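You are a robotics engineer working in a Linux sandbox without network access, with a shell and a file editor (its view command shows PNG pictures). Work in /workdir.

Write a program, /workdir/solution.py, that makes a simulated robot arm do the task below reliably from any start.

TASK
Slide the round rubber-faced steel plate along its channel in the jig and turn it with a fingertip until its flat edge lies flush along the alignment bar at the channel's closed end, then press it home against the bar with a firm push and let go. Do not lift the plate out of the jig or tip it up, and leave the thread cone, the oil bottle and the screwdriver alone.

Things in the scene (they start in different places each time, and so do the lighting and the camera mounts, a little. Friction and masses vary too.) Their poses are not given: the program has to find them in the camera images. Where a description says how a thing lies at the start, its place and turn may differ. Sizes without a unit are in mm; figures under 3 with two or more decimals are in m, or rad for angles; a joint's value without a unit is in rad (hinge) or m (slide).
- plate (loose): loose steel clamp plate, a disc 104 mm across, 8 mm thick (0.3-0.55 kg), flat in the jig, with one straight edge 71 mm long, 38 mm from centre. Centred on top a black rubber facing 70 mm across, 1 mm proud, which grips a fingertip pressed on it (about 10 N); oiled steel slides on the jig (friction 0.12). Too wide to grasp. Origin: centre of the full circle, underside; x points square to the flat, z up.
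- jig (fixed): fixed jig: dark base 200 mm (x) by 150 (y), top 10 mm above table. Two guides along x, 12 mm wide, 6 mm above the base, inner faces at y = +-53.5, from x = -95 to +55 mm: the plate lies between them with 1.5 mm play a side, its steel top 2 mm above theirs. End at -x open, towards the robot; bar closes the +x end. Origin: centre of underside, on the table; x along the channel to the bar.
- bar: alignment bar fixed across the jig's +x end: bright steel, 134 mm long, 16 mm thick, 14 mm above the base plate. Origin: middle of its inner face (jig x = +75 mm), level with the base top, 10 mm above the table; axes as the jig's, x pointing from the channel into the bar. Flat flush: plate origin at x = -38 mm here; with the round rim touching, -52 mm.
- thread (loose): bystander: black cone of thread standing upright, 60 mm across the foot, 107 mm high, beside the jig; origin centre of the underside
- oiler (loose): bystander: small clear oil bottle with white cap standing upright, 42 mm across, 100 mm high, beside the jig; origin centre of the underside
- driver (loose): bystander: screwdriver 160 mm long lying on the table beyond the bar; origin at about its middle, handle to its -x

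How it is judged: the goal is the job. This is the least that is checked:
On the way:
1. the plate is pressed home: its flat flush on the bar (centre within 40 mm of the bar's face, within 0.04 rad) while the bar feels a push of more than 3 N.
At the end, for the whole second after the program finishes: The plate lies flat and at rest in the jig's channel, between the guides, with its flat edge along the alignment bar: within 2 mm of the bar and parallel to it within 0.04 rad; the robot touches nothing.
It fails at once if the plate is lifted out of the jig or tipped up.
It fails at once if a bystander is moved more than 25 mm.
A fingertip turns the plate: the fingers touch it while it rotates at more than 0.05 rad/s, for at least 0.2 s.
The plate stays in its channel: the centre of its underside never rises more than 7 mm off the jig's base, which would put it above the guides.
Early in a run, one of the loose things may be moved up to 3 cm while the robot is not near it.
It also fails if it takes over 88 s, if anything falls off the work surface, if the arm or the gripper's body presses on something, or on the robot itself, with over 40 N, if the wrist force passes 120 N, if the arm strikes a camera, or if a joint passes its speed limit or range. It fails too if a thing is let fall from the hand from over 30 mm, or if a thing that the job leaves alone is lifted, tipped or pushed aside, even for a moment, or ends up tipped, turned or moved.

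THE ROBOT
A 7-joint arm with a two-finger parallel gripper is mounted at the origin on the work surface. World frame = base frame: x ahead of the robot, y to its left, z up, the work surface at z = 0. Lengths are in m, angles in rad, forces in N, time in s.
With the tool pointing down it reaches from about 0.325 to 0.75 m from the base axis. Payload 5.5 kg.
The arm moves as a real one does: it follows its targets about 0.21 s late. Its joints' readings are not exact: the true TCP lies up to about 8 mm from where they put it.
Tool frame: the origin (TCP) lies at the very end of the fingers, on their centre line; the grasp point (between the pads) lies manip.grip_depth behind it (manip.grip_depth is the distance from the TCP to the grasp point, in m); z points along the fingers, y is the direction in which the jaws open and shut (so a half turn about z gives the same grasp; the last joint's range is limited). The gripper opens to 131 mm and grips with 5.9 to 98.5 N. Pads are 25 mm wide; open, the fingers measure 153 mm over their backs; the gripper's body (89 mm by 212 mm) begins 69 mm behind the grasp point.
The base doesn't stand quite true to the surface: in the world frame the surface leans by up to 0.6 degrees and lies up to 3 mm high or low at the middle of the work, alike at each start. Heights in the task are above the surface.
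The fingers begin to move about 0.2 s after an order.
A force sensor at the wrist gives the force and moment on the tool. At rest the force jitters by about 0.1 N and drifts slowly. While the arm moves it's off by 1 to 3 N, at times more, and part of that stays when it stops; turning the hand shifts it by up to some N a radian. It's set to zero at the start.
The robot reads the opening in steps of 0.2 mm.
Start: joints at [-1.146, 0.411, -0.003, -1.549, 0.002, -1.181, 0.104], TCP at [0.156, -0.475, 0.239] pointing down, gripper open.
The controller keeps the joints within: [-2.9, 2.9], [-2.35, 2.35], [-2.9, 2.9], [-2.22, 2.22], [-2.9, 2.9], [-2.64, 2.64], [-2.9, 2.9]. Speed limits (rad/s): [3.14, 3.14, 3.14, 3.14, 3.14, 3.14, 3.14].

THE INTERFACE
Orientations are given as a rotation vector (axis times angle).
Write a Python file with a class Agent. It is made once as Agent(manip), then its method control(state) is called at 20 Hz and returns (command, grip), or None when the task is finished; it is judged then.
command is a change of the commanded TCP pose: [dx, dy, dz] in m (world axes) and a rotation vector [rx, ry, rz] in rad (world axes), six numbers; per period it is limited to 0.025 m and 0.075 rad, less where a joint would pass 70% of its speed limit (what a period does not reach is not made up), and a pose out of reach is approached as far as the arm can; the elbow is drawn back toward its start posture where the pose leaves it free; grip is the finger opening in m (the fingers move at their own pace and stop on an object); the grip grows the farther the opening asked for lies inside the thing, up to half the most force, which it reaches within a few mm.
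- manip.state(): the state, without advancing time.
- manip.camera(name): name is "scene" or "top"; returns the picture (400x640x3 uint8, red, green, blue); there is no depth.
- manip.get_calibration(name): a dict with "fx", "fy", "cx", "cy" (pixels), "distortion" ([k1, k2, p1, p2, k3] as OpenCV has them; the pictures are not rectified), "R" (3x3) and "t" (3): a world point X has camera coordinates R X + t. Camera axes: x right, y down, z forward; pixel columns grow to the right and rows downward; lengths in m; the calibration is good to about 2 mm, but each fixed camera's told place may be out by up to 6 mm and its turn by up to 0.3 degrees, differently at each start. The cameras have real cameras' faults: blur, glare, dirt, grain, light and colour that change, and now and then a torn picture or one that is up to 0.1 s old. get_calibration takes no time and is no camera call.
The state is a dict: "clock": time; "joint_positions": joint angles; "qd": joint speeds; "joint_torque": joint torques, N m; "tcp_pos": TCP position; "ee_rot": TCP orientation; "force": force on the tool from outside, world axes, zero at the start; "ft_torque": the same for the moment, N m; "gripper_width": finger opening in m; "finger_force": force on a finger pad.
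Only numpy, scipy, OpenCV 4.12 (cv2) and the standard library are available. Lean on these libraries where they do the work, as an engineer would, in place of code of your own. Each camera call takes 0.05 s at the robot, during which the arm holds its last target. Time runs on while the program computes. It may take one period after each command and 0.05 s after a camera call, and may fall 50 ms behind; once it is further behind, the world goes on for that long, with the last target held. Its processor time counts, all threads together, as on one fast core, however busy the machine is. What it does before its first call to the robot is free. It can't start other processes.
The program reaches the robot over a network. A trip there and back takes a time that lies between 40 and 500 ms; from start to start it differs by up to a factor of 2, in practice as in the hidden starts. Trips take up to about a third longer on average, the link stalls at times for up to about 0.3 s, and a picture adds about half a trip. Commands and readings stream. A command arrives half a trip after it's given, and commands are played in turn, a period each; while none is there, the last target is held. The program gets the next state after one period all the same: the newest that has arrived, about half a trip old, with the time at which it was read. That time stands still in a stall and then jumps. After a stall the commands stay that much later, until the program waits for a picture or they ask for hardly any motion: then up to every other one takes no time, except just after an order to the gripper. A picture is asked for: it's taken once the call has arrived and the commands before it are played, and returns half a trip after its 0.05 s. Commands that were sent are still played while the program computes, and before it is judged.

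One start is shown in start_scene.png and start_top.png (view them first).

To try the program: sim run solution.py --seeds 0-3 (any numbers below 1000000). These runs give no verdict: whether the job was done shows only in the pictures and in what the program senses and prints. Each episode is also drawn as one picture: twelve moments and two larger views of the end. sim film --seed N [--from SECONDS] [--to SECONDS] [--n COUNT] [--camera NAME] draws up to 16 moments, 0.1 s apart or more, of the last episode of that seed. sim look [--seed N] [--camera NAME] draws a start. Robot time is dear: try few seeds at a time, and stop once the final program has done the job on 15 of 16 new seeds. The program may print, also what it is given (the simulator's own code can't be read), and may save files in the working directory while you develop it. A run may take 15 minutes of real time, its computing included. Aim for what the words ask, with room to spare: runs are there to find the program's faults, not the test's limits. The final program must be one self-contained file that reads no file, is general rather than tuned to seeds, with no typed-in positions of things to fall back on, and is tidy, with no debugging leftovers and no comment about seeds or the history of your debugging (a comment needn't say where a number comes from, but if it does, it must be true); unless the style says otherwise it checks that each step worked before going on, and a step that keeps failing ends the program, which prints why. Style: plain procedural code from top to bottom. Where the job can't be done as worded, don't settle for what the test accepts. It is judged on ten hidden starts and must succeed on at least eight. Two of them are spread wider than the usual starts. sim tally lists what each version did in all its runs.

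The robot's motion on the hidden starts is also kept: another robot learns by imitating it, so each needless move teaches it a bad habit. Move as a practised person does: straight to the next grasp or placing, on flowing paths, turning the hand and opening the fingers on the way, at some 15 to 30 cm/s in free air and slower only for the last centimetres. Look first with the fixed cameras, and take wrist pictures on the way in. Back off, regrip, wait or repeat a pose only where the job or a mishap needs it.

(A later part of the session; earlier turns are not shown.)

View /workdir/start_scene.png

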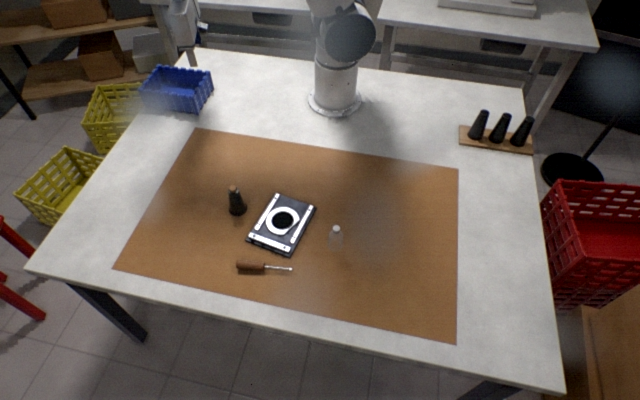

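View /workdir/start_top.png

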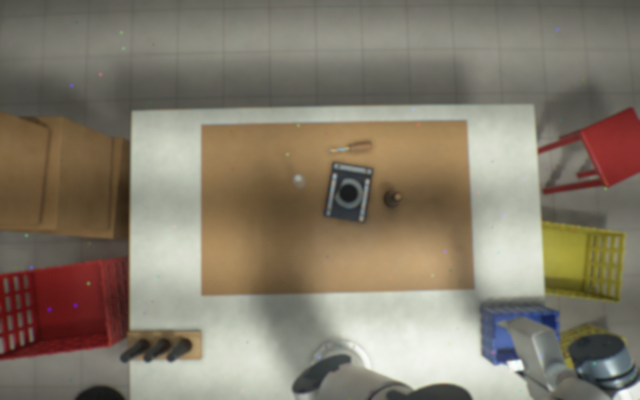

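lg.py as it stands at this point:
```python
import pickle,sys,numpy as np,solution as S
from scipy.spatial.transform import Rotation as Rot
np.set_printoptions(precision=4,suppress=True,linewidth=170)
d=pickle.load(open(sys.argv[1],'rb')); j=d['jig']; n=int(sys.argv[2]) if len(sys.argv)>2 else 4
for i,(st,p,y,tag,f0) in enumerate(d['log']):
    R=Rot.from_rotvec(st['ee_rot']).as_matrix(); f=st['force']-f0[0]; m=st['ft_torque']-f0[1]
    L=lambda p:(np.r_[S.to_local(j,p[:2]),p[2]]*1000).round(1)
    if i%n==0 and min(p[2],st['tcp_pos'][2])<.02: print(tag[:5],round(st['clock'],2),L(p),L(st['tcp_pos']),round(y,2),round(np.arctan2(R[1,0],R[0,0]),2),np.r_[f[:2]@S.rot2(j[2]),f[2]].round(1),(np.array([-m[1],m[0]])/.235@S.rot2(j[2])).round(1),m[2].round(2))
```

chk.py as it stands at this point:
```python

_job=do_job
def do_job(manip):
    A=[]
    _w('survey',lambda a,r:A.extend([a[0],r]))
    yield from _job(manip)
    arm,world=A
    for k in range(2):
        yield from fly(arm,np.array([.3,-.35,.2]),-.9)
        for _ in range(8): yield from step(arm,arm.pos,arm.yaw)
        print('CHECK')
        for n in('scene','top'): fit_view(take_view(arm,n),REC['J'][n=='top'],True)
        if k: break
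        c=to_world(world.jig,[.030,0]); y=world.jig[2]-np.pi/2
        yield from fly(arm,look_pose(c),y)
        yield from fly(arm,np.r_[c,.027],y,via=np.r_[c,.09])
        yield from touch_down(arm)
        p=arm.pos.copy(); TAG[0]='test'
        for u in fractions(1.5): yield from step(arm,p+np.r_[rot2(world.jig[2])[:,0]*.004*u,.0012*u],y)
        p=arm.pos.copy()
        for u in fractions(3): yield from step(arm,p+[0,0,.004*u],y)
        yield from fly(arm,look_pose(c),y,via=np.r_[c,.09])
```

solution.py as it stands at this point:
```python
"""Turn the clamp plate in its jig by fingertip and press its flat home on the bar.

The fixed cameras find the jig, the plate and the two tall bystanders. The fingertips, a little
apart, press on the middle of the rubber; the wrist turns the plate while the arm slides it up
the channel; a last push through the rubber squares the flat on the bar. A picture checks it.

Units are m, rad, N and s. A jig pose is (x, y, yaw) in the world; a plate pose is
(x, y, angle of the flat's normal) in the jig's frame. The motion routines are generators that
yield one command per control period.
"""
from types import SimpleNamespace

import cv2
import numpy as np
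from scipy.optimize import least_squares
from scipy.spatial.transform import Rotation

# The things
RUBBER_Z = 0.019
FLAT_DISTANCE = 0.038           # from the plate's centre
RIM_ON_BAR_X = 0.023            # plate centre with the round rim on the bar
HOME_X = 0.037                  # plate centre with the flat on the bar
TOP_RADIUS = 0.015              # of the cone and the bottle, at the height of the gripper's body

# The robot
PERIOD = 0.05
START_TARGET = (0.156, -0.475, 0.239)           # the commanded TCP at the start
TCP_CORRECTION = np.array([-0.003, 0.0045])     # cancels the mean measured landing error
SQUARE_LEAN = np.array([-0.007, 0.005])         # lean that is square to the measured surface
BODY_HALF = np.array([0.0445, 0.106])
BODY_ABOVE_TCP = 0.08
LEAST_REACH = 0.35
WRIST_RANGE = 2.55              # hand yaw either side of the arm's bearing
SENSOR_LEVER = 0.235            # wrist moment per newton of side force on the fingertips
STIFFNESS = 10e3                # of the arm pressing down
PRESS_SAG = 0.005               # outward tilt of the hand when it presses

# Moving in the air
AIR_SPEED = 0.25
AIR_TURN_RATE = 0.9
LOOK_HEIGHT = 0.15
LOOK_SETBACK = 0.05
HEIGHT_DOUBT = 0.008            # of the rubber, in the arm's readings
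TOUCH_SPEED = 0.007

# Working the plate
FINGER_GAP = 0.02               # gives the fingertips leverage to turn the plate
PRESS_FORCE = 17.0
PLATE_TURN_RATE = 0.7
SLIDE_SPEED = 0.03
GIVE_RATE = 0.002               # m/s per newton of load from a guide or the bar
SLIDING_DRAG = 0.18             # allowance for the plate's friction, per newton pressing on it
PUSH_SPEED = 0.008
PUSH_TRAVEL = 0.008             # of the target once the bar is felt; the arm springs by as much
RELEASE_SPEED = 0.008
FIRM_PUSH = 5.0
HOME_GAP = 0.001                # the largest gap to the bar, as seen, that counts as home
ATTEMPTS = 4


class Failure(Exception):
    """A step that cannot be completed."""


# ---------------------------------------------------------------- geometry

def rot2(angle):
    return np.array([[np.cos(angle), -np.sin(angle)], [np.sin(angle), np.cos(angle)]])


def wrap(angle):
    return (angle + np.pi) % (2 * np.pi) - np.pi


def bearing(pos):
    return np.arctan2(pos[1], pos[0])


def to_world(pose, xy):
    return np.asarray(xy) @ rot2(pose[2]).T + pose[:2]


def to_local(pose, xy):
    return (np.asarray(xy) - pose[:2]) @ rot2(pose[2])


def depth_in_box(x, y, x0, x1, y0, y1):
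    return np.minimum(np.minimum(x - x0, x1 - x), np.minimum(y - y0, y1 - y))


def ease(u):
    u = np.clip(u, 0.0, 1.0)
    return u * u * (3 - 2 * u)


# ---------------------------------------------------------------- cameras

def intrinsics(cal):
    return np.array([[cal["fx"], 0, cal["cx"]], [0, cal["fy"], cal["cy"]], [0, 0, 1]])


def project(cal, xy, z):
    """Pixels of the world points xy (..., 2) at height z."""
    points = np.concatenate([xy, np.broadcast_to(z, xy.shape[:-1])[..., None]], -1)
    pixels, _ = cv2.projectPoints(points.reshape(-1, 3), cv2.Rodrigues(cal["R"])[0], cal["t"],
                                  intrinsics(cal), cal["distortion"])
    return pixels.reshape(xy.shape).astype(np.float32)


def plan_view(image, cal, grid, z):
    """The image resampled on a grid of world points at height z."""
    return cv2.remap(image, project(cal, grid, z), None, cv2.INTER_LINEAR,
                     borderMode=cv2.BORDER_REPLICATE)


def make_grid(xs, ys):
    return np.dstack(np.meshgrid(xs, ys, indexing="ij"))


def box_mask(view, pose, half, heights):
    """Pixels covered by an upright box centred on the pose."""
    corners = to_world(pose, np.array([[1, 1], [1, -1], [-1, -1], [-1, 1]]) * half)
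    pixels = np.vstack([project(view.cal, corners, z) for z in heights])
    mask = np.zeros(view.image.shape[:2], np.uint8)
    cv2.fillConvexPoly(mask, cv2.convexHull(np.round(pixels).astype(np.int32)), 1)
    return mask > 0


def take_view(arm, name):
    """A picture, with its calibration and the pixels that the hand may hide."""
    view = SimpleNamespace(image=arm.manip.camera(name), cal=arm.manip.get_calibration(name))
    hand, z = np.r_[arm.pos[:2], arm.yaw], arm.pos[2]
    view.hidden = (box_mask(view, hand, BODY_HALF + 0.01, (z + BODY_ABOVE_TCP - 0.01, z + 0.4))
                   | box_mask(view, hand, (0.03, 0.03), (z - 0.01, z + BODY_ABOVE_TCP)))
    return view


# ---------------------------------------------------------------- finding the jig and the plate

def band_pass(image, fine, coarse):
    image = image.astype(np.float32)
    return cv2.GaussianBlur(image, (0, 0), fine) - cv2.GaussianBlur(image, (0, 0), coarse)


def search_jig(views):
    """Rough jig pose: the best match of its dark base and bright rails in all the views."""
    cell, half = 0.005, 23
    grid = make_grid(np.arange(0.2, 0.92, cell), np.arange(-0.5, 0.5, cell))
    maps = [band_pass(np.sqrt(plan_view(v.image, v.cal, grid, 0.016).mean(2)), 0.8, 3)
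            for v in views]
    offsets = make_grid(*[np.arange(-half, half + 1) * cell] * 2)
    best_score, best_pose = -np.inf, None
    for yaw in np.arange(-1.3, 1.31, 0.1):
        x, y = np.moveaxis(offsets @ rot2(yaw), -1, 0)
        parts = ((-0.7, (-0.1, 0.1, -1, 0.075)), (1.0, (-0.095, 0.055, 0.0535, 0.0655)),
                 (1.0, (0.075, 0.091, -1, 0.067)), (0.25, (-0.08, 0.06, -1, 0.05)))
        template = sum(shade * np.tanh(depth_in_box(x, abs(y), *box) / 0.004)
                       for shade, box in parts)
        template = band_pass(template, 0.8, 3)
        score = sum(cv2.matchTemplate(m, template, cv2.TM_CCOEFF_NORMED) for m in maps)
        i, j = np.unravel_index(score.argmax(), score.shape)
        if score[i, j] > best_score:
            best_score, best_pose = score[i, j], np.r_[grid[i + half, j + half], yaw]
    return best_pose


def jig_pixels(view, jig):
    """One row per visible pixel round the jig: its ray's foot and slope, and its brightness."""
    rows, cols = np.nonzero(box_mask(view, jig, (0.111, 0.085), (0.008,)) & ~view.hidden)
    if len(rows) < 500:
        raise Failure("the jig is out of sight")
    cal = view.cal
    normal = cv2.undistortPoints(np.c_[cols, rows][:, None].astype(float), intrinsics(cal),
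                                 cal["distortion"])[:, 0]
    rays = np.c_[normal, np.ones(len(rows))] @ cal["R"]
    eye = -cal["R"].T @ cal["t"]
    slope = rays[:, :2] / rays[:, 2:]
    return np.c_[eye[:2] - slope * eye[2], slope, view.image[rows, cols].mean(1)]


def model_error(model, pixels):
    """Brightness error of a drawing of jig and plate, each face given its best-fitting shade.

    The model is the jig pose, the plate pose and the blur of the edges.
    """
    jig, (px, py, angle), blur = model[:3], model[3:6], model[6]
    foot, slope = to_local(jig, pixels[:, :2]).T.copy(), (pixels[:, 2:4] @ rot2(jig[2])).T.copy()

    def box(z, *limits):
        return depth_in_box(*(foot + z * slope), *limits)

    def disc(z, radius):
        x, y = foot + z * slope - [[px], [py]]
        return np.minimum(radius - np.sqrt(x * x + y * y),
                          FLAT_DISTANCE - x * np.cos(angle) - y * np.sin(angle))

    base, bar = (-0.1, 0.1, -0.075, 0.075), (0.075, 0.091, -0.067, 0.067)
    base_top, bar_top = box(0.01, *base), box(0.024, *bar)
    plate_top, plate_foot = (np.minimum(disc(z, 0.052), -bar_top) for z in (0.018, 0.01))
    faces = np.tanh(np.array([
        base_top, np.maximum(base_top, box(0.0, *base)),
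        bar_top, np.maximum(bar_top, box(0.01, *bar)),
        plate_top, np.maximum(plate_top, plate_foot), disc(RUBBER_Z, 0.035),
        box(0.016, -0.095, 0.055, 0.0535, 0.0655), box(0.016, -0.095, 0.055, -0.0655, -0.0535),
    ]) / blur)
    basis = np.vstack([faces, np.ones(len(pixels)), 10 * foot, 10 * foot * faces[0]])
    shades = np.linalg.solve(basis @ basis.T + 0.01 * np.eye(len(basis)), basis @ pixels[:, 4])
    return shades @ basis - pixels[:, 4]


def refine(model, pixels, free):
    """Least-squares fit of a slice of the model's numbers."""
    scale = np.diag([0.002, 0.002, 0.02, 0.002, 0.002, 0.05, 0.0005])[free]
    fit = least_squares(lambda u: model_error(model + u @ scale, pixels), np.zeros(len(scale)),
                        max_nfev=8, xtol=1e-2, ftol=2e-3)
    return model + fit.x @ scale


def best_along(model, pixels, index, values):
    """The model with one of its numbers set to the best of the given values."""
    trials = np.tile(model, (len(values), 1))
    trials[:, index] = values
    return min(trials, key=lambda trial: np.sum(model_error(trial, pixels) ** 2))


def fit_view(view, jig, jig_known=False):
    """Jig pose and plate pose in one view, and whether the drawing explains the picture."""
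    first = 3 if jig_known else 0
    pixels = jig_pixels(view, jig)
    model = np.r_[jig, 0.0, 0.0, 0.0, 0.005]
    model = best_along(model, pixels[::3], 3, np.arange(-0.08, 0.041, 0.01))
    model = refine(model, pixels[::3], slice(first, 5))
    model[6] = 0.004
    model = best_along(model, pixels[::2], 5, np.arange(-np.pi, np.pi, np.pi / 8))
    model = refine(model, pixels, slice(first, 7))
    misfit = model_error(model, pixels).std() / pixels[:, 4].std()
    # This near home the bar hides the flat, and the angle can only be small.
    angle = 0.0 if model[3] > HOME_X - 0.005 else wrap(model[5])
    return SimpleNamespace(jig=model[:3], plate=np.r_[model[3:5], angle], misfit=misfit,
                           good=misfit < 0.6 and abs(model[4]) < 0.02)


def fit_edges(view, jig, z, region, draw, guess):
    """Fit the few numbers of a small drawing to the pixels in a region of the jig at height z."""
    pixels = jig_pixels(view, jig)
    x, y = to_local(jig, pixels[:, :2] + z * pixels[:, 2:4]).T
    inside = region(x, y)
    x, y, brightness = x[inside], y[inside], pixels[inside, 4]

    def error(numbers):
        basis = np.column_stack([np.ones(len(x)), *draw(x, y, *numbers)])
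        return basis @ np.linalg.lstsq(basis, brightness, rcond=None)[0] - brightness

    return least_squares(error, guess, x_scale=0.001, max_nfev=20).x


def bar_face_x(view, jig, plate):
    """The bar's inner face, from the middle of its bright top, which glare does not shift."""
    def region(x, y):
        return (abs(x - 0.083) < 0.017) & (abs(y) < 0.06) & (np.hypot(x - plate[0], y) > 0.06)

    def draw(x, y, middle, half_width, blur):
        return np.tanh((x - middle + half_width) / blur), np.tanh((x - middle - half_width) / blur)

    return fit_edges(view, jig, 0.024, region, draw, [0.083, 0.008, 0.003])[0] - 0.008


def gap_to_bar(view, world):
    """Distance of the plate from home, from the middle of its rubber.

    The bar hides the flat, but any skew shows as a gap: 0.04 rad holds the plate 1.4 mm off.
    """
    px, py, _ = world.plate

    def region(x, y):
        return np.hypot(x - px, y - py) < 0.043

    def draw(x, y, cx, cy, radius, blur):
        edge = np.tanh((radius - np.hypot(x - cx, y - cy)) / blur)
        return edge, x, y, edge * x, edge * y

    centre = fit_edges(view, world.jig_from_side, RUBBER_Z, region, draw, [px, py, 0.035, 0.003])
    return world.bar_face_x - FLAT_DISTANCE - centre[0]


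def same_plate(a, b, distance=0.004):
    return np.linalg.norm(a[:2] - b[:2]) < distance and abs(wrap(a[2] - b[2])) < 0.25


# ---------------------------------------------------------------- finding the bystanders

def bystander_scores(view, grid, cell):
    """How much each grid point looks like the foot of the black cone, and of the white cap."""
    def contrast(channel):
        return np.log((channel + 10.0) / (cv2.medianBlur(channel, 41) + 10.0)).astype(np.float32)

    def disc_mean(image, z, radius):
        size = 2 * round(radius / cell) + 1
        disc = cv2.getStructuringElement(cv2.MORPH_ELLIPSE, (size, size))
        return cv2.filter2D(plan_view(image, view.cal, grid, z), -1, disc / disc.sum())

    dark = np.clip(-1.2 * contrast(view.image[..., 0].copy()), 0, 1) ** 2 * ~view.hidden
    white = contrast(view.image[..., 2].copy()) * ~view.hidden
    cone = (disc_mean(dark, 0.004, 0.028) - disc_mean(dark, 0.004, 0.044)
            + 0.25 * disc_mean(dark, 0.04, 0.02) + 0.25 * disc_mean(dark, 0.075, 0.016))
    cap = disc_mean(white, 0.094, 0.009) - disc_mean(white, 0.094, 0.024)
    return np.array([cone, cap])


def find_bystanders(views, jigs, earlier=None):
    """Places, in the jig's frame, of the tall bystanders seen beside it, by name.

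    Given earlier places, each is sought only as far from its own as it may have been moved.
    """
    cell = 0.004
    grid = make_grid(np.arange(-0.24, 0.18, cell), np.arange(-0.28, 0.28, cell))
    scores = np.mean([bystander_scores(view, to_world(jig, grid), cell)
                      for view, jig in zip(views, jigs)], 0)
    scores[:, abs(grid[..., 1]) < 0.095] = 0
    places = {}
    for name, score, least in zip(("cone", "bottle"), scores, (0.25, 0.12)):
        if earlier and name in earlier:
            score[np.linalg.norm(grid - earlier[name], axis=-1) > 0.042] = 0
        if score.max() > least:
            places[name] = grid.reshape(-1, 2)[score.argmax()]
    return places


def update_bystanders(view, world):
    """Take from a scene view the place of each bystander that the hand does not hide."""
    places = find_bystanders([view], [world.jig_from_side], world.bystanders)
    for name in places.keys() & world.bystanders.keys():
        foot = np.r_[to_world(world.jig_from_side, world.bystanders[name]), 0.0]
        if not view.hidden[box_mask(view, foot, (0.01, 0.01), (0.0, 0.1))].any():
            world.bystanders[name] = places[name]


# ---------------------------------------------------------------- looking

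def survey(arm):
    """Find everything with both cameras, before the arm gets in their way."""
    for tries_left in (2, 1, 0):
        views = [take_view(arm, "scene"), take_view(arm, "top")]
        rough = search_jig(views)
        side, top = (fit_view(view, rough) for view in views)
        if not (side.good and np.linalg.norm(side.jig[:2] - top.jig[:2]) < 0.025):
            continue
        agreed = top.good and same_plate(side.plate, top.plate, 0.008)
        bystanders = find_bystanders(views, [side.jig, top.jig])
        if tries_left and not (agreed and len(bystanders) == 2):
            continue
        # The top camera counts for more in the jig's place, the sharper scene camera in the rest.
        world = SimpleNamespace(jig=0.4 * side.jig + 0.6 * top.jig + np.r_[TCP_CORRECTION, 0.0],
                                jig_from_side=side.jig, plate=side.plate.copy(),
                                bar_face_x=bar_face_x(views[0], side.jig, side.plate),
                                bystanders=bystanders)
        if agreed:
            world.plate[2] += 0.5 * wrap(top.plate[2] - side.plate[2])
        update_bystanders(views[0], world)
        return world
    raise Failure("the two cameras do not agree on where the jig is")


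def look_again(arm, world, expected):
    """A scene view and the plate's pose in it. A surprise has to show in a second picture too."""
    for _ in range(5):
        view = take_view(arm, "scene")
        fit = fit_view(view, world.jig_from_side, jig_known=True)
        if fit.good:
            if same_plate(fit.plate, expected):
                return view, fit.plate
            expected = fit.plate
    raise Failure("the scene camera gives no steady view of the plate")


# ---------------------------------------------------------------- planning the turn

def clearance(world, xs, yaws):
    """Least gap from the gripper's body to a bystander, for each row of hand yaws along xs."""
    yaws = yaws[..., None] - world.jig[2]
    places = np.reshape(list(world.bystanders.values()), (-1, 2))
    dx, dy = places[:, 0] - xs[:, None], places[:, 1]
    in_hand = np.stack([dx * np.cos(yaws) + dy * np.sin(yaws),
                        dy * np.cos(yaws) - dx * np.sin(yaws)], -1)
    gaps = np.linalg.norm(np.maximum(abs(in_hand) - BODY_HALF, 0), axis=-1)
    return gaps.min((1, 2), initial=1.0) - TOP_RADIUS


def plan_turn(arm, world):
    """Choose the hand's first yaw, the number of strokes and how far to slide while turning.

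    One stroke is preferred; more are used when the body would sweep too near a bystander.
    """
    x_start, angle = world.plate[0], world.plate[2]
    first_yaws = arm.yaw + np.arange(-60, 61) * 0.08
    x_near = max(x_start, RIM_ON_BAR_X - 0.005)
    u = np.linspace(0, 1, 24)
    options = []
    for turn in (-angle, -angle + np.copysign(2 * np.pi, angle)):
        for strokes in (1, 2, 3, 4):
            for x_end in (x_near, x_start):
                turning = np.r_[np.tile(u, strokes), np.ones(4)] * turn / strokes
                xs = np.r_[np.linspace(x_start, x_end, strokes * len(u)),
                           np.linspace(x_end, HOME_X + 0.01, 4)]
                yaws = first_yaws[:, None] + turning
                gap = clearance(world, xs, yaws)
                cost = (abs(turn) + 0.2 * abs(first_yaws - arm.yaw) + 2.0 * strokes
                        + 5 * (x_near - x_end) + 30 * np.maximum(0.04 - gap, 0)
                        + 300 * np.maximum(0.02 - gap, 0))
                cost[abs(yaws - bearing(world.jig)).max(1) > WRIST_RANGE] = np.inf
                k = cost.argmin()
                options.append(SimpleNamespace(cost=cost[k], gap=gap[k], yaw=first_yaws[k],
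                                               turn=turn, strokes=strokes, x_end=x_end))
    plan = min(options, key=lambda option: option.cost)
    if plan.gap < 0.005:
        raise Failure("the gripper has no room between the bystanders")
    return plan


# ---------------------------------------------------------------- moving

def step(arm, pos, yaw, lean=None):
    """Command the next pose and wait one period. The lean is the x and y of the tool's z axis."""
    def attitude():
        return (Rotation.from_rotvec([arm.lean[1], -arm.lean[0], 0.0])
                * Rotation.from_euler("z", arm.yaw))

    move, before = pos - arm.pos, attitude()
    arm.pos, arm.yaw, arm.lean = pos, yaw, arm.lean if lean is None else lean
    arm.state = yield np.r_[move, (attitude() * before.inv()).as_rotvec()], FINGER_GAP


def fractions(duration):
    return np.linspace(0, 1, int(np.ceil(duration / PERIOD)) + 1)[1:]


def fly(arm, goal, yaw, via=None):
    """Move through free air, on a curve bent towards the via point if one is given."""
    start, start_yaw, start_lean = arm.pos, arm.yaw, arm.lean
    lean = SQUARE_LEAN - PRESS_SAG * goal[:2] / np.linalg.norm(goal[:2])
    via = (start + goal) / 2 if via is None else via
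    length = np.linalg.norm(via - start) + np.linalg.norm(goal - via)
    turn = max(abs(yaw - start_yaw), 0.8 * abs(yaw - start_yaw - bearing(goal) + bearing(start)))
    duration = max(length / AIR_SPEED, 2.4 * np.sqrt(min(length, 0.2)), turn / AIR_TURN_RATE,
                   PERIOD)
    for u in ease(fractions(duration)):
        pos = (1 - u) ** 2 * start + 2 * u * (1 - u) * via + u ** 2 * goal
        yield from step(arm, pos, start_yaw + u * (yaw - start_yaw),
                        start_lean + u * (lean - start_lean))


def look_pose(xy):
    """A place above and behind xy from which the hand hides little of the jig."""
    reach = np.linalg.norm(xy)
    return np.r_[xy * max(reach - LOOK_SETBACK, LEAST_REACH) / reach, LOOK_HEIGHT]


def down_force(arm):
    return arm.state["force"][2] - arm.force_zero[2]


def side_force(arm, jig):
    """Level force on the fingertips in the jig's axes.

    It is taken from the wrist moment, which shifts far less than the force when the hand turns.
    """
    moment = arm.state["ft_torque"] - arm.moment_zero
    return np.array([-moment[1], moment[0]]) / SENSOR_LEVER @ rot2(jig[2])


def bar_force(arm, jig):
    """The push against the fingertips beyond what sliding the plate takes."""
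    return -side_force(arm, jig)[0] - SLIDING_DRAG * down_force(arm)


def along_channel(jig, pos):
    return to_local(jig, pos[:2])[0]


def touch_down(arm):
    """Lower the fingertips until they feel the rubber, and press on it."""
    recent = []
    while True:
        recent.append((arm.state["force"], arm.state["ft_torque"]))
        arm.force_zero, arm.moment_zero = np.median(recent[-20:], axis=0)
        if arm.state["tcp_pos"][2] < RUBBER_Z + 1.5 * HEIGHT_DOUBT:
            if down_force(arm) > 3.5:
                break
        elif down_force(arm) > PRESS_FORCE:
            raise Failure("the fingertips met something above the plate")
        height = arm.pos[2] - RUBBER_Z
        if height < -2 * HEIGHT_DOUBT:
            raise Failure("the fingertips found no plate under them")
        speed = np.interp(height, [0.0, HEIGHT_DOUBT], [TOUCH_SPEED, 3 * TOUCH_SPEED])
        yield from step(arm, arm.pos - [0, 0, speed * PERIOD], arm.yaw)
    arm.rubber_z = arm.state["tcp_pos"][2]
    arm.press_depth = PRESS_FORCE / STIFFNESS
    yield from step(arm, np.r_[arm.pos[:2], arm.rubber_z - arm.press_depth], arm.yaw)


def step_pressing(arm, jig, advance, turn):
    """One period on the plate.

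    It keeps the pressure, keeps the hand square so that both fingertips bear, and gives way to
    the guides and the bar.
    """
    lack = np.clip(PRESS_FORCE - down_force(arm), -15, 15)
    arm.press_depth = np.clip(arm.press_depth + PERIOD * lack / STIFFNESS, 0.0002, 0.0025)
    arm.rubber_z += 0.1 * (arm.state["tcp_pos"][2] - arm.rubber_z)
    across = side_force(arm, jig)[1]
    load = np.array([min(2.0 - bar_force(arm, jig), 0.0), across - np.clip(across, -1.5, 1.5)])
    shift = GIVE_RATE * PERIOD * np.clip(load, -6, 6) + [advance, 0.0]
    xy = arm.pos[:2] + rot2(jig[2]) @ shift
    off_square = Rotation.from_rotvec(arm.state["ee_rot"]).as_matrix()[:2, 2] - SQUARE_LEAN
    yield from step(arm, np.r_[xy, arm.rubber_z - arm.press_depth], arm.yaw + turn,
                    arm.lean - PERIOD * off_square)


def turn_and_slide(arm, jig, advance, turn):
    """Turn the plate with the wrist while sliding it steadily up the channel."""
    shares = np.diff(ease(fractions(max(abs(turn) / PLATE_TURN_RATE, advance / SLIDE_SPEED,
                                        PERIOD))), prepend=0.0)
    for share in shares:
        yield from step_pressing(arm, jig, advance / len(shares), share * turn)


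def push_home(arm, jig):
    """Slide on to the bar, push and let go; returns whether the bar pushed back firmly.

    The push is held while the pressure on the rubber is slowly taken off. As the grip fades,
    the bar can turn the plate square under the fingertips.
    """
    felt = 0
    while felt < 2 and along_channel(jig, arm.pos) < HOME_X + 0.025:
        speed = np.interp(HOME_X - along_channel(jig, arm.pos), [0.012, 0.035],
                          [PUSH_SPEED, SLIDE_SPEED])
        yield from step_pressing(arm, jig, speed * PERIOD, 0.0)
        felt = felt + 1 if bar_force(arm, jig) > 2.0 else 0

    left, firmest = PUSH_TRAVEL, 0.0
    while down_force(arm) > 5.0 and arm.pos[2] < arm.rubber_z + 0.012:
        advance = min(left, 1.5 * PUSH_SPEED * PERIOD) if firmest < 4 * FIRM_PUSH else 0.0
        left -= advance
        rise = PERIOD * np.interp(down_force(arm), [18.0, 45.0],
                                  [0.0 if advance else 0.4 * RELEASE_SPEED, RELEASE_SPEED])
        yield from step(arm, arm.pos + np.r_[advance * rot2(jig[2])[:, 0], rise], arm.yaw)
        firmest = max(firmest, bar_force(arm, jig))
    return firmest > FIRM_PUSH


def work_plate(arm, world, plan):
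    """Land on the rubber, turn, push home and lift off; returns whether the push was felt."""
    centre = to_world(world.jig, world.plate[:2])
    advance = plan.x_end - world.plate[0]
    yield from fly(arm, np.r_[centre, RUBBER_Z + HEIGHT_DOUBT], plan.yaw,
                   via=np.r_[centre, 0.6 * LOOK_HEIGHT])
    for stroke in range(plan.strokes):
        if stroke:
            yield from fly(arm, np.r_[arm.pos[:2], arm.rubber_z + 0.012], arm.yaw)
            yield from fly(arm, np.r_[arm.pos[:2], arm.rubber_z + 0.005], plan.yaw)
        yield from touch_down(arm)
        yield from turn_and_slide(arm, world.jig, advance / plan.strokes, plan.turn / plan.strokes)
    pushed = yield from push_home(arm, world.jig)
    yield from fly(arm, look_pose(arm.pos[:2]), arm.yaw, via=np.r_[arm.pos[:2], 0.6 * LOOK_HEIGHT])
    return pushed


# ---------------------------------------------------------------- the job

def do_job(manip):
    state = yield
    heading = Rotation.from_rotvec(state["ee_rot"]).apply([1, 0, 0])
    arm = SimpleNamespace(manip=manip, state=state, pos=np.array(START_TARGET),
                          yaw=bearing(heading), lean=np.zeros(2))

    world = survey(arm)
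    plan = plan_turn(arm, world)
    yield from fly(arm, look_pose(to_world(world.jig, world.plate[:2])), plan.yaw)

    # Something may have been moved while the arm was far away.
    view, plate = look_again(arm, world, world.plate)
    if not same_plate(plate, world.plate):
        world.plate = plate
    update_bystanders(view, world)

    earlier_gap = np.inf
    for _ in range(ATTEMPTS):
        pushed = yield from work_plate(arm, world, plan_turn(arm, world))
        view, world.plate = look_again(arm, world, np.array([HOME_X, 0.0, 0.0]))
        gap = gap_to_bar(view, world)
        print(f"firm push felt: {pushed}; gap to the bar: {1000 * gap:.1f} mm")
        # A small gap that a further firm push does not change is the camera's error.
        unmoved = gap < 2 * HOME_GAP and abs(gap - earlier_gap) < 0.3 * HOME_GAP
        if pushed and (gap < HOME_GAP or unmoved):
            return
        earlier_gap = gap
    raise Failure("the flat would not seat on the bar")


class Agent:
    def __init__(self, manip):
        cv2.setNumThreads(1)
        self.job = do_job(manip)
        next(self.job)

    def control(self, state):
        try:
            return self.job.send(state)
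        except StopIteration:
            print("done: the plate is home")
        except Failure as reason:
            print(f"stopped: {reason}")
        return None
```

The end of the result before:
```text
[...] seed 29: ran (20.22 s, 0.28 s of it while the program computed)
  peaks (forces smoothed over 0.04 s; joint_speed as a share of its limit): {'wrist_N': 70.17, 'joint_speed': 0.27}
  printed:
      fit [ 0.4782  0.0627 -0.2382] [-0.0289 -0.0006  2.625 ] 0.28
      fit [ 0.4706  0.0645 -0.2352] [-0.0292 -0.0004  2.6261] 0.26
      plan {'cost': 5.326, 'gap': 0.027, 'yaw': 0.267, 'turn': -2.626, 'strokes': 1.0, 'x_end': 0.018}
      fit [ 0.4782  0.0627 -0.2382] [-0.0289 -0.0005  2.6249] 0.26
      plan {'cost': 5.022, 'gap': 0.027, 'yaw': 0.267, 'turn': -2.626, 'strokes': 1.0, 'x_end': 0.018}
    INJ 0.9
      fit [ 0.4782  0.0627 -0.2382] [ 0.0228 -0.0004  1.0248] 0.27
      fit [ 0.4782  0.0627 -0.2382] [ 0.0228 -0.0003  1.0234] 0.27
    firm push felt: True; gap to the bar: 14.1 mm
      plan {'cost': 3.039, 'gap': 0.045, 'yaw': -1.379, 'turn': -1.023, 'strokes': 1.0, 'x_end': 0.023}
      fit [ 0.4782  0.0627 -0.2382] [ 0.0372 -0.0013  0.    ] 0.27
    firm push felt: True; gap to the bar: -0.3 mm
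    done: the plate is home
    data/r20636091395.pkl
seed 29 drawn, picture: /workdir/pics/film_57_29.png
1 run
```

```bash
cd /workdir; python3 - <<'E'
s=open('solution.py').read()
def between(a,b,new):
    global s
    i=s.index(a); j=s.index(b,i); s=s[:i]+new+s[j:]
between('def fit_edges','def same_plate(','''def gap_to_bar(view, world):
    """Distance of the plate from home, from a fit of the rubber disc alone.

    The bar hides the flat, but any skew shows as a gap: 0.04 rad holds the plate 1.4 mm off.
    """
    pixels = jig_pixels(view, world.jig_from_side)
    places = to_local(world.jig_from_side, pixels[:, :2] + RUBBER_Z * pixels[:, 2:4])
    near = np.linalg.norm(places - world.plate[:2], axis=1) < 0.043
    places, brightness = places[near], pixels[near, 4]
    shading = np.c_[np.ones(len(places)), places]

    def error(disc):
        centre, radius, blur = disc[:2], disc[2], disc[3]
        edge = np.tanh((radius - np.linalg.norm(places - centre, axis=1)) / blur)
        basis = np.c_[shading, shading * edge[:, None]]
        return basis @ np.linalg.lstsq(basis, brightness, rcond=None)[0] - brightness

    # The radius is left free because glare from the steel eats into the black disc.
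    fit = least_squares(error, np.r_[world.plate[:2], 0.035, 0.003], x_scale=0.001, max_nfev=20)
    return HOME_X - fit.x[0]


''')
s=s.replace("                                bar_face_x=bar_face_x(views[0], side.jig, side.plate),\n","")
s=s.replace("FLAT_DISTANCE = 0.038           # from the plate's centre\n","").replace("FLAT_DISTANCE - x","0.038 - x")
s=s.replace("""    shift = GIVE_RATE * PERIOD * np.clip(load, -6, 6) + [advance, 0.0]
""","""    orbit = rot2(turn) @ arm.on_plate - arm.on_plate
    arm.on_plate = arm.on_plate + orbit
    shift = [advance, 0.0] + orbit + GIVE_RATE * PERIOD * np.clip(load, -6, 6)
""")
s=s.replace('''"""One period on the plate.
''','''"""One period of moving the plate's centre up the channel and turning the plate about it.
''')
s=s.replace("""    centre = to_world(world.jig, world.plate[:2])
    advance = plan.x_end - world.plate[0]
    yield from fly(arm, np.r_[centre, RUBBER_Z + HEIGHT_DOUBT], plan.yaw,
                   via=np.r_[centre, 0.6 * LOOK_HEIGHT])""","""    arm.on_plate = rot2(-plan.turn) @ [-FINGER_SETBACK, 0.0]
    landing = to_world(world.jig, world.plate[:2] + arm.on_plate)
    advance = plan.x_end - world.plate[0]
    yield from fly(arm, np.r_[landing, RUBBER_Z + HEIGHT_DOUBT], plan.yaw,
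                   via=np.r_[landing, 0.6 * LOOK_HEIGHT])""")
s=s.replace("PRESS_FORCE = 17.0","FINGER_SETBACK = 0.004          # they end this far behind its centre, well clear of the bar\nPRESS_FORCE = 17.0")
between("def along_channel","def touch_down",'''def way_left(arm, jig):
    """How far the plate should still be from home, going by the commanded position."""
    return HOME_X - to_local(jig, arm.pos[:2])[0] + arm.on_plate[0]


''')
s=s.replace("along_channel(jig, arm.pos) < HOME_X + 0.025","way_left(arm, jig) > -0.025").replace("""np.interp(HOME_X - along_channel(jig, arm.pos), [0.012, 0.035],
                          [PUSH_SPEED, SLIDE_SPEED])""","np.interp(way_left(arm, jig), [0.012, 0.035], [PUSH_SPEED, SLIDE_SPEED])")
s=s.replace("gaps.min((1, 2), initial=1.0) - TOP_RADIUS","gaps.min((1, 2), initial=1.0) - TOP_RADIUS")
open('solution.py','w').write(s)
s=open('chk.py').read()
s=s[:s.index("        if k: break")].replace("range(2)","range(1)")
open('chk.py','w').write(s)
E
cat solution.py rec.py chk.py > x.py; sim run x.py --seeds 38,26,35 | tee out.txt | grep -v ' by ';  for f in $(grep -o 'data/r.*pkl' out.txt); do echo $f; python3 lg.py $f 3 | awk '/^fly/&&!s{s=NR} !s||NR<s+4' | tail -14; done; sed -n '/--- planning/,$p' solution.py
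```

```text
seed 38: ran (21.82 s, 0.31 s of it while the program computed)
  peaks (forces smoothed over 0.04 s; joint_speed as a share of its limit): {'wrist_N': 40.45, 'joint_speed': 0.3}
  printed:
      fit [ 0.4872 -0.1802  0.138 ] [ 0.0058 -0.0014  3.1165] 0.26
      fit [ 0.4934 -0.1697  0.1333] [ 0.0077 -0.0007  3.1253] 0.23
      plan {'cost': 5.32, 'gap': 0.035, 'yaw': -1.253, 'turn': 3.162, 'strokes': 1.0, 'x_end': 0.018}
      fit [ 0.4872 -0.1802  0.138 ] [ 0.0058 -0.0013  3.1101] 0.31
      plan {'cost': 5.32, 'gap': 0.035, 'yaw': -1.253, 'turn': 3.162, 'strokes': 1.0, 'x_end': 0.018}
      fit [ 0.4872 -0.1802  0.138 ] [0.0359 0.0009 0.    ] 0.25
    firm push felt: True; gap to the bar: 1.0 mm
    CHECK
      fit [ 0.4872 -0.1802  0.138 ] [0.0359 0.001  0.    ] 0.26
      fit [ 0.4934 -0.1697  0.1333] [0.0375 0.0015 0.    ] 0.19
    done: the plate is home
    data/r20692201526.pkl
seed 26: ran (20.17 s, 0.31 s of it while the program computed)
  peaks (forces smoothed over 0.04 s; joint_speed as a share of its limit): {'wrist_N': 45.59, 'joint_speed': 0.52}
  printed:
      fit [ 0.617  -0.1449  0.214 ] [ 0.0023 -0.0002  1.8105] 0.3
      fit [ 0.6053 -0.1508  0.2024] [0.001  0.0012 1.8652] 0.28
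      plan {'cost': 4.43, 'gap': 0.026, 'yaw': -0.453, 'turn': -1.838, 'strokes': 1.0, 'x_end': 0.018}
      fit [ 0.617  -0.1449  0.214 ] [ 0.0023 -0.      1.8029] 0.24
      plan {'cost': 4.27, 'gap': 0.026, 'yaw': -0.453, 'turn': -1.838, 'strokes': 1.0, 'x_end': 0.018}
      fit [ 0.617  -0.1449  0.214 ] [0.0375 0.0013 0.    ] 0.23
    firm push felt: True; gap to the bar: -0.9 mm
    CHECK
      fit [ 0.617  -0.1449  0.214 ] [0.0377 0.0013 0.    ] 0.25
      fit [ 0.6053 -0.1508  0.2024] [0.0363 0.0023 0.    ] 0.22
    done: the plate is home
    data/r20689794593.pkl
seed 35: ran (39.86 s, 0.38 s of it while the program computed)
  peaks (forces smoothed over 0.04 s; joint_speed as a share of its limit): {'wrist_N': 59.0, 'joint_speed': 0.36}
  printed:
      fit [0.5113 0.0653 0.4471] [-0.0304 -0.0014 -1.5168] 0.35
      fit [0.5109 0.0712 0.4469] [-0.0311 -0.0012 -1.4562] 0.32
      plan {'cost': 3.487, 'gap': 0.044, 'yaw': -1.253, 'turn': 1.487, 'strokes': 1.0, 'x_end': 0.018}
      fit [0.5113 0.0653 0.4471] [-0.0304 -0.001   2.2919] 0.38
      fit [0.5113 0.0653 0.4471] [-0.0305 -0.0011  2.6636] 0.37
      fit [0.5113 0.0653 0.4471] [-0.0305 -0.0012  2.6826] 0.37
      plan {'cost': 5.003, 'gap': 0.047, 'yaw': 0.347, 'turn': -2.683, 'strokes': 1.0, 'x_end': 0.018}
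      fit [0.5113 0.0653 0.4471] [ 0.0229  0.     -2.7271] 0.35
      fit [0.5113 0.0653 0.4471] [ 0.0227  0.0001 -2.7289] 0.34
    firm push felt: True; gap to the bar: 13.2 mm
      plan {'cost': 4.729, 'gap': 0.049, 'yaw': -2.336, 'turn': 2.729, 'strokes': 1.0, 'x_end': 0.023}
      fit [0.5113 0.0653 0.4471] [ 0.0227 -0.004  -2.6917] 0.36
      fit [0.5113 0.0653 0.4471] [ 0.0224 -0.0039 -1.9244] 0.34
      fit [0.5113 0.0653 0.4471] [ 0.0223 -0.0038 -1.5692] 0.34
      fit [0.5113 0.0653 0.4471] [ 0.0223 -0.0038 -1.5626] 0.33
    firm push felt: True; gap to the bar: 13.4 mm
      plan {'cost': 3.563, 'gap': 0.049, 'yaw': 0.393, 'turn': 1.563, 'strokes': 1.0, 'x_end': 0.022}
      fit [0.5113 0.0653 0.4471] [0.0369 0.0006 0.    ] 0.33
    firm push felt: True; gap to the bar: -0.8 mm
    CHECK
      fit [0.5113 0.0653 0.4471] [0.0367 0.0009 0.    ] 0.32
      fit [0.5109 0.0712 0.4469] [0.0365 0.002  0.    ] 0.23
    done: the plate is home
    data/r20716797528.pkl
seed 26 drawn, picture: /workdir/pics/film_60_26.png
seed 35 drawn, picture: /workdir/pics/film_60_35.png
seed 38 drawn, picture: /workdir/pics/film_60_38.png
3 run
data/r20692201526.pkl
push_ 13.4 [46.8  7.3 14.6] [43.2  4.9 15.9] 1.91 1.91 [-4.5  1.6 21.2] [-4.8  0.9] 0.0
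push_ 13.55 [48.2  7.3 14.8] [43.3  4.9 15.8] 1.91 1.91 [-6.8  2.3 23.5] [-7.   1.5] -0.04
push_ 13.7 [50.   7.3 15.1] [43.4  4.8 15.8] 1.91 1.91 [-9.1  2.7 25.6] [-9.3  2. ] -0.08
push_ 13.84 [51.8  7.3 15.5] [43.5  4.8 15.8] 1.91 1.91 [-11.5   2.9  27.6] [-11.4   2.3] -0.07
push_ 14.0 [53.6  7.3 16. ] [43.6  4.7 15.7] 1.91 1.91 [-13.7   3.4  29.4] [-13.9   2.8] -0.01
push_ 14.15 [55.4  7.3 16.5] [43.7  4.7 15.7] 1.91 1.91 [-16.6   3.5  30.2] [-16.6   2.9] 0.05
push_ 14.3 [55.6  7.3 17.2] [43.8  4.7 15.7] 1.91 1.91 [-19.5   3.1  30.2] [-19.4   2.9] 0.1
push_ 14.44 [55.6  7.3 18. ] [43.9  4.7 15.8] 1.91 1.91 [-22.2   3.1  29.7] [-22.2   2.7] 0.11
push_ 14.6 [55.6  7.3 18.8] [44.   4.7 15.8] 1.91 1.9 [-25.2   2.9  28.3] [-25.3   2.5] 0.12
push_ 14.75 [55.6  7.3 19.5] [44.   4.7 15.9] 1.91 1.9 [-26.    2.   25.3] [-26.6   1.6] 0.12
fly 14.9 [55.6  7.3 24. ] [55.1  6.8 16.7] 1.91 1.91 [0.8 2.8 0.3] [0.3 0.6] 0.01
fly 15.05 [54.3  7.9 43.4] [56.2  7.4 17. ] 1.91 1.91 [ 0.5  1.7 -0.4] [0.1 0.4] 0.02
fly 15.2 [48.9 10.2 72. ] [55.5  7.2 17.7] 1.91 1.91 [ 0.6  1.4 -0.2] [0.  0.3] 0.02
fly 15.35 [ 38.2  14.9 102.6] [54.7  7.5 18.3] 1.91 1.91 [ 0.3  1.3 -0.3] [0.1 0.3] 0.01
data/r20689794593.pkl
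push_ 12.84 [54.4  4.8 15. ] [45.2  2.8 15.1] -2.29 -2.29 [-12.2  -1.8  13.4] [-12.4  -1.6] -0.03
push_ 12.99 [55.2  4.8 15.1] [45.3  2.8 15.1] -2.29 -2.29 [-16.1  -0.6  16.2] [-16.4  -0.5] -0.08
push_ 13.13 [55.2  4.8 15.6] [45.4  2.8 15.1] -2.29 -2.29 [-19.8   0.2  19.6] [-20.3   0.4] -0.12
push_ 13.29 [55.2  4.8 16.2] [45.5  2.7 15. ] -2.29 -2.29 [-23.7   1.6  22.9] [-24.2   1.4] -0.15
push_ 13.43 [55.2  4.8 16.8] [45.9  2.7 15. ] -2.29 -2.29 [-23.5   1.2  22. ] [-23.9   1.1] -0.16
push_ 13.59 [55.2  4.8 17.4] [45.9  2.7 15. ] -2.29 -2.29 [-23.5   1.5  23.5] [-24.1   1.3] -0.16
push_ 13.74 [55.2  4.8 18.1] [45.9  2.7 15. ] -2.29 -2.29 [-23.9   1.7  24.7] [-24.4   1.6] -0.15
push_ 13.89 [55.2  4.8 18.8] [45.9  2.7 15. ] -2.29 -2.29 [-23.9   2.1  26.2] [-24.6   1.8] -0.16
push_ 14.03 [55.2  4.8 19.5] [45.9  2.7 15. ] -2.29 -2.29 [-24.    2.4  27.3] [-24.6   1.9] -0.15
push_ 14.18 [55.2  4.8 20.2] [45.9  2.7 15. ] -2.29 -2.3 [-23.8   2.5  28.4] [-24.6   2. ] -0.16
push_ 14.34 [55.2  4.8 20.9] [45.9  2.7 15. ] -2.29 -2.3 [-23.3   1.7  24.2] [-24.1   1.3] -0.17
push_ 14.49 [55.2  4.8 21.5] [49.6  2.9 15.3] -2.29 -2.29 [-5.9 -3.   7.4] [-6.4 -2.8] -0.05
fly 14.63 [55.2  4.8 22.9] [51.   4.3 15.4] -2.29 -2.29 [-4.4 -1.5  3.7] [-3.9 -1. ] -0.03
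fly 14.78 [54.6  5.  37.3] [54.2  6.6 16.4] -2.29 -2.29 [-0.3 -0.3 -0. ] [-0.2  0. ] 0.03
data/r20716797528.pkl
push_ 11.24 [23.2  8.4 16. ] [22.5  5.4 16.2] -2.34 -2.33 [-5.7 -0.6 32.4] [-4.  -0.8] -0.07
push_ 11.4 [24.4  8.4 16. ] [23.4  5.7 16.2] -2.34 -2.34 [-6.8 -0.4 34.1] [-5.2 -0.6] -0.07
push_ 11.55 [25.6  8.4 16. ] [23.5  5.7 16.2] -2.34 -2.34 [-9.6 -0.2 36.1] [-7.6 -0.3] -0.06
push_ 11.7 [27.   8.4 16.3] [23.6  5.7 16.2] -2.34 -2.34 [-12.2   0.3  39.2] [-10.1   0.2] -0.05
push_ 11.84 [28.8  8.4 17.3] [23.7  5.7 16.2] -2.34 -2.34 [-14.2   0.8  41.6] [-12.5   0.5] -0.04
push_ 12.0 [30.6  8.4 18.4] [23.8  5.7 16.2] -2.34 -2.34 [-17.3   1.   42.1] [-15.8   0.8] -0.03
push_ 12.14 [32.4  8.4 19.4] [24.   5.7 16.2] -2.34 -2.34 [-22.1   1.9  41.1] [-20.6   1.5] -0.02
push_ 12.29 [34.2  8.4 20.3] [24.   5.7 16.3] -2.34 -2.34 [-23.1   0.6  34.9] [-21.6  -0.1] -0.01
push_ 12.44 [34.4  8.4 21. ] [24.1  5.7 16.4] -2.34 -2.34 [-23.4  -0.7  29.6] [-21.9  -1.6] -0.03
push_ 12.6 [34.4  8.4 21.7] [24.3  5.8 16.5] -2.34 -2.34 [-23.9  -1.9  24.8] [-22.5  -2.8] -0.13
fly 12.75 [34.4  8.4 23.2] [29.9  7.  16.8] -2.34 -2.34 [-3.5 -0.8  3. ] [-1.8 -0.9] -0.09
fly 12.9 [33.8  8.5 37.5] [33.3  9.2 17.4] -2.34 -2.34 [-2.6  0.2 -0.2] [-0.5 -0. ] -0.05
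touch 15.53 [26.4  1.7 19. ] [27.5  1.5 28.2] -2.34 -2.33 [0.2 0.4 0.3] [-0.1  0. ] 0.01
touch 15.68 [26.4  1.7 17.9] [27.2  1.6 24.5] -2.34 -2.34 [ 0.   0.4 -0.1] [-0.   0.1] -0.0
# ---------------------------------------------------------------- planning the turn

def clearance(world, xs, yaws):
    """Least gap from the gripper's body to a bystander, for each row of hand yaws along xs."""
    yaws = yaws[..., None] - world.jig[2]
    places = np.reshape(list(world.bystanders.values()), (-1, 2))
    dx, dy = places[:, 0] - xs[:, None], places[:, 1]
    in_hand = np.stack([dx * np.cos(yaws) + dy * np.sin(yaws),
                        dy * np.cos(yaws) - dx * np.sin(yaws)], -1)
    gaps = np.linalg.norm(np.maximum(abs(in_hand) - BODY_HALF, 0), axis=-1)
    return gaps.min((1, 2), initial=1.0) - TOP_RADIUS


def plan_turn(arm, world):
    """Choose the hand's first yaw, the number of strokes and how far to slide while turning.

    One stroke is preferred; more are used when the body would sweep too near a bystander.
    """
    x_start, angle = world.plate[0], world.plate[2]
    first_yaws = arm.yaw + np.arange(-60, 61) * 0.08
    x_near = max(x_start, RIM_ON_BAR_X - 0.005)
    u = np.linspace(0, 1, 24)
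    options = []
    for turn in (-angle, -angle + np.copysign(2 * np.pi, angle)):
        for strokes in (1, 2, 3, 4):
            for x_end in (x_near, x_start):
                turning = np.r_[np.tile(u, strokes), np.ones(4)] * turn / strokes
                xs = np.r_[np.linspace(x_start, x_end, strokes * len(u)),
                           np.linspace(x_end, HOME_X + 0.01, 4)]
                yaws = first_yaws[:, None] + turning
                gap = clearance(world, xs, yaws)
                cost = (abs(turn) + 0.2 * abs(first_yaws - arm.yaw) + 2.0 * strokes
                        + 5 * (x_near - x_end) + 30 * np.maximum(0.04 - gap, 0)
                        + 300 * np.maximum(0.02 - gap, 0))
                cost[abs(yaws - bearing(world.jig)).max(1) > WRIST_RANGE] = np.inf
                k = cost.argmin()
                options.append(SimpleNamespace(cost=cost[k], gap=gap[k], yaw=first_yaws[k],
                                               turn=turn, strokes=strokes, x_end=x_end))
    plan = min(options, key=lambda option: option.cost)
    if plan.gap < 0.005:
        raise Failure("the gripper has no room between the bystanders")
    return plan


# ---------------------------------------------------------------- moving

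def step(arm, pos, yaw, lean=None):
    """Command the next pose and wait one period. The lean is the x and y of the tool's z axis."""
    def attitude():
        return (Rotation.from_rotvec([arm.lean[1], -arm.lean[0], 0.0])
                * Rotation.from_euler("z", arm.yaw))

    move, before = pos - arm.pos, attitude()
    arm.pos, arm.yaw, arm.lean = pos, yaw, arm.lean if lean is None else lean
    arm.state = yield np.r_[move, (attitude() * before.inv()).as_rotvec()], FINGER_GAP


def fractions(duration):
    return np.linspace(0, 1, int(np.ceil(duration / PERIOD)) + 1)[1:]


def fly(arm, goal, yaw, via=None):
    """Move through free air, on a curve bent towards the via point if one is given."""
    start, start_yaw, start_lean = arm.pos, arm.yaw, arm.lean
    lean = SQUARE_LEAN - PRESS_SAG * goal[:2] / np.linalg.norm(goal[:2])
    via = (start + goal) / 2 if via is None else via
    length = np.linalg.norm(via - start) + np.linalg.norm(goal - via)
    turn = max(abs(yaw - start_yaw), 0.8 * abs(yaw - start_yaw - bearing(goal) + bearing(start)))
    duration = max(length / AIR_SPEED, 2.4 * np.sqrt(min(length, 0.2)), turn / AIR_TURN_RATE,
                   PERIOD)
    for u in ease(fractions(duration)):
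        pos = (1 - u) ** 2 * start + 2 * u * (1 - u) * via + u ** 2 * goal
        yield from step(arm, pos, start_yaw + u * (yaw - start_yaw),
                        start_lean + u * (lean - start_lean))


def look_pose(xy):
    """A place above and behind xy from which the hand hides little of the jig."""
    reach = np.linalg.norm(xy)
    return np.r_[xy * max(reach - LOOK_SETBACK, LEAST_REACH) / reach, LOOK_HEIGHT]


def down_force(arm):
    return arm.state["force"][2] - arm.force_zero[2]


def side_force(arm, jig):
    """Level force on the fingertips in the jig's axes.

    It is taken from the wrist moment, which shifts far less than the force when the hand turns.
    """
    moment = arm.state["ft_torque"] - arm.moment_zero
    return np.array([-moment[1], moment[0]]) / SENSOR_LEVER @ rot2(jig[2])


def bar_force(arm, jig):
    """The push against the fingertips beyond what sliding the plate takes."""
    return -side_force(arm, jig)[0] - SLIDING_DRAG * down_force(arm)


def way_left(arm, jig):
    """How far the plate should still be from home, going by the commanded position."""
    return HOME_X - to_local(jig, arm.pos[:2])[0] + arm.on_plate[0]


def touch_down(arm):
    """Lower the fingertips until they feel the rubber, and press on it."""
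    recent = []
    while True:
        recent.append((arm.state["force"], arm.state["ft_torque"]))
        arm.force_zero, arm.moment_zero = np.median(recent[-20:], axis=0)
        if arm.state["tcp_pos"][2] < RUBBER_Z + 1.5 * HEIGHT_DOUBT:
            if down_force(arm) > 3.5:
                break
        elif down_force(arm) > PRESS_FORCE:
            raise Failure("the fingertips met something above the plate")
        height = arm.pos[2] - RUBBER_Z
        if height < -2 * HEIGHT_DOUBT:
            raise Failure("the fingertips found no plate under them")
        speed = np.interp(height, [0.0, HEIGHT_DOUBT], [TOUCH_SPEED, 3 * TOUCH_SPEED])
        yield from step(arm, arm.pos - [0, 0, speed * PERIOD], arm.yaw)
    arm.rubber_z = arm.state["tcp_pos"][2]
    arm.press_depth = PRESS_FORCE / STIFFNESS
    yield from step(arm, np.r_[arm.pos[:2], arm.rubber_z - arm.press_depth], arm.yaw)


def step_pressing(arm, jig, advance, turn):
    """One period of moving the plate's centre up the channel and turning the plate about it.

    It keeps the pressure, keeps the hand square so that both fingertips bear, and gives way to
    the guides and the bar.
    """
    lack = np.clip(PRESS_FORCE - down_force(arm), -15, 15)
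    arm.press_depth = np.clip(arm.press_depth + PERIOD * lack / STIFFNESS, 0.0002, 0.0025)
    arm.rubber_z += 0.1 * (arm.state["tcp_pos"][2] - arm.rubber_z)
    across = side_force(arm, jig)[1]
    load = np.array([min(2.0 - bar_force(arm, jig), 0.0), across - np.clip(across, -1.5, 1.5)])
    orbit = rot2(turn) @ arm.on_plate - arm.on_plate
    arm.on_plate = arm.on_plate + orbit
    shift = [advance, 0.0] + orbit + GIVE_RATE * PERIOD * np.clip(load, -6, 6)
    xy = arm.pos[:2] + rot2(jig[2]) @ shift
    off_square = Rotation.from_rotvec(arm.state["ee_rot"]).as_matrix()[:2, 2] - SQUARE_LEAN
    yield from step(arm, np.r_[xy, arm.rubber_z - arm.press_depth], arm.yaw + turn,
                    arm.lean - PERIOD * off_square)


def turn_and_slide(arm, jig, advance, turn):
    """Turn the plate with the wrist while sliding it steadily up the channel."""
    shares = np.diff(ease(fractions(max(abs(turn) / PLATE_TURN_RATE, advance / SLIDE_SPEED,
                                        PERIOD))), prepend=0.0)
    for share in shares:
        yield from step_pressing(arm, jig, advance / len(shares), share * turn)


def push_home(arm, jig):
    """Slide on to the bar, push and let go; returns whether the bar pushed back firmly.

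    The push is held while the pressure on the rubber is slowly taken off. As the grip fades,
    the bar can turn the plate square under the fingertips.
    """
    felt = 0
    while felt < 2 and way_left(arm, jig) > -0.025:
        speed = np.interp(way_left(arm, jig), [0.012, 0.035], [PUSH_SPEED, SLIDE_SPEED])
        yield from step_pressing(arm, jig, speed * PERIOD, 0.0)
        felt = felt + 1 if bar_force(arm, jig) > 2.0 else 0

    left, firmest = PUSH_TRAVEL, 0.0
    while down_force(arm) > 5.0 and arm.pos[2] < arm.rubber_z + 0.012:
        advance = min(left, 1.5 * PUSH_SPEED * PERIOD) if firmest < 4 * FIRM_PUSH else 0.0
        left -= advance
        rise = PERIOD * np.interp(down_force(arm), [18.0, 45.0],
                                  [0.0 if advance else 0.4 * RELEASE_SPEED, RELEASE_SPEED])
        yield from step(arm, arm.pos + np.r_[advance * rot2(jig[2])[:, 0], rise], arm.yaw)
        firmest = max(firmest, bar_force(arm, jig))
    return firmest > FIRM_PUSH


def work_plate(arm, world, plan):
    """Land on the rubber, turn, push home and lift off; returns whether the push was felt."""
    arm.on_plate = rot2(-plan.turn) @ [-FINGER_SETBACK, 0.0]
    landing = to_world(world.jig, world.plate[:2] + arm.on_plate)
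    advance = plan.x_end - world.plate[0]
    yield from fly(arm, np.r_[landing, RUBBER_Z + HEIGHT_DOUBT], plan.yaw,
                   via=np.r_[landing, 0.6 * LOOK_HEIGHT])
    for stroke in range(plan.strokes):
        if stroke:
            yield from fly(arm, np.r_[arm.pos[:2], arm.rubber_z + 0.012], arm.yaw)
            yield from fly(arm, np.r_[arm.pos[:2], arm.rubber_z + 0.005], plan.yaw)
        yield from touch_down(arm)
        yield from turn_and_slide(arm, world.jig, advance / plan.strokes, plan.turn / plan.strokes)
    pushed = yield from push_home(arm, world.jig)
    yield from fly(arm, look_pose(arm.pos[:2]), arm.yaw, via=np.r_[arm.pos[:2], 0.6 * LOOK_HEIGHT])
    return pushed


# ---------------------------------------------------------------- the job

def do_job(manip):
    state = yield
    heading = Rotation.from_rotvec(state["ee_rot"]).apply([1, 0, 0])
    arm = SimpleNamespace(manip=manip, state=state, pos=np.array(START_TARGET),
                          yaw=bearing(heading), lean=np.zeros(2))

    world = survey(arm)
    plan = plan_turn(arm, world)
    yield from fly(arm, look_pose(to_world(world.jig, world.plate[:2])), plan.yaw)

    # Something may have been moved while the arm was far away.
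    view, plate = look_again(arm, world, world.plate)
    if not same_plate(plate, world.plate):
        world.plate = plate
    update_bystanders(view, world)

    earlier_gap = np.inf
    for _ in range(ATTEMPTS):
        pushed = yield from work_plate(arm, world, plan_turn(arm, world))
        view, world.plate = look_again(arm, world, np.array([HOME_X, 0.0, 0.0]))
        gap = gap_to_bar(view, world)
        print(f"firm push felt: {pushed}; gap to the bar: {1000 * gap:.1f} mm")
        # A small gap that a further firm push does not change is the camera's error.
        unmoved = gap < 2 * HOME_GAP and abs(gap - earlier_gap) < 0.3 * HOME_GAP
        if pushed and (gap < HOME_GAP or unmoved):
            return
        earlier_gap = gap
    raise Failure("the flat would not seat on the bar")


class Agent:
    def __init__(self, manip):
        cv2.setNumThreads(1)
        self.job = do_job(manip)
        next(self.job)

    def control(self, state):
        try:
            return self.job.send(state)
        except StopIteration:
            print("done: the plate is home")
        except Failure as reason:
            print(f"stopped: {reason}")
        return None
```

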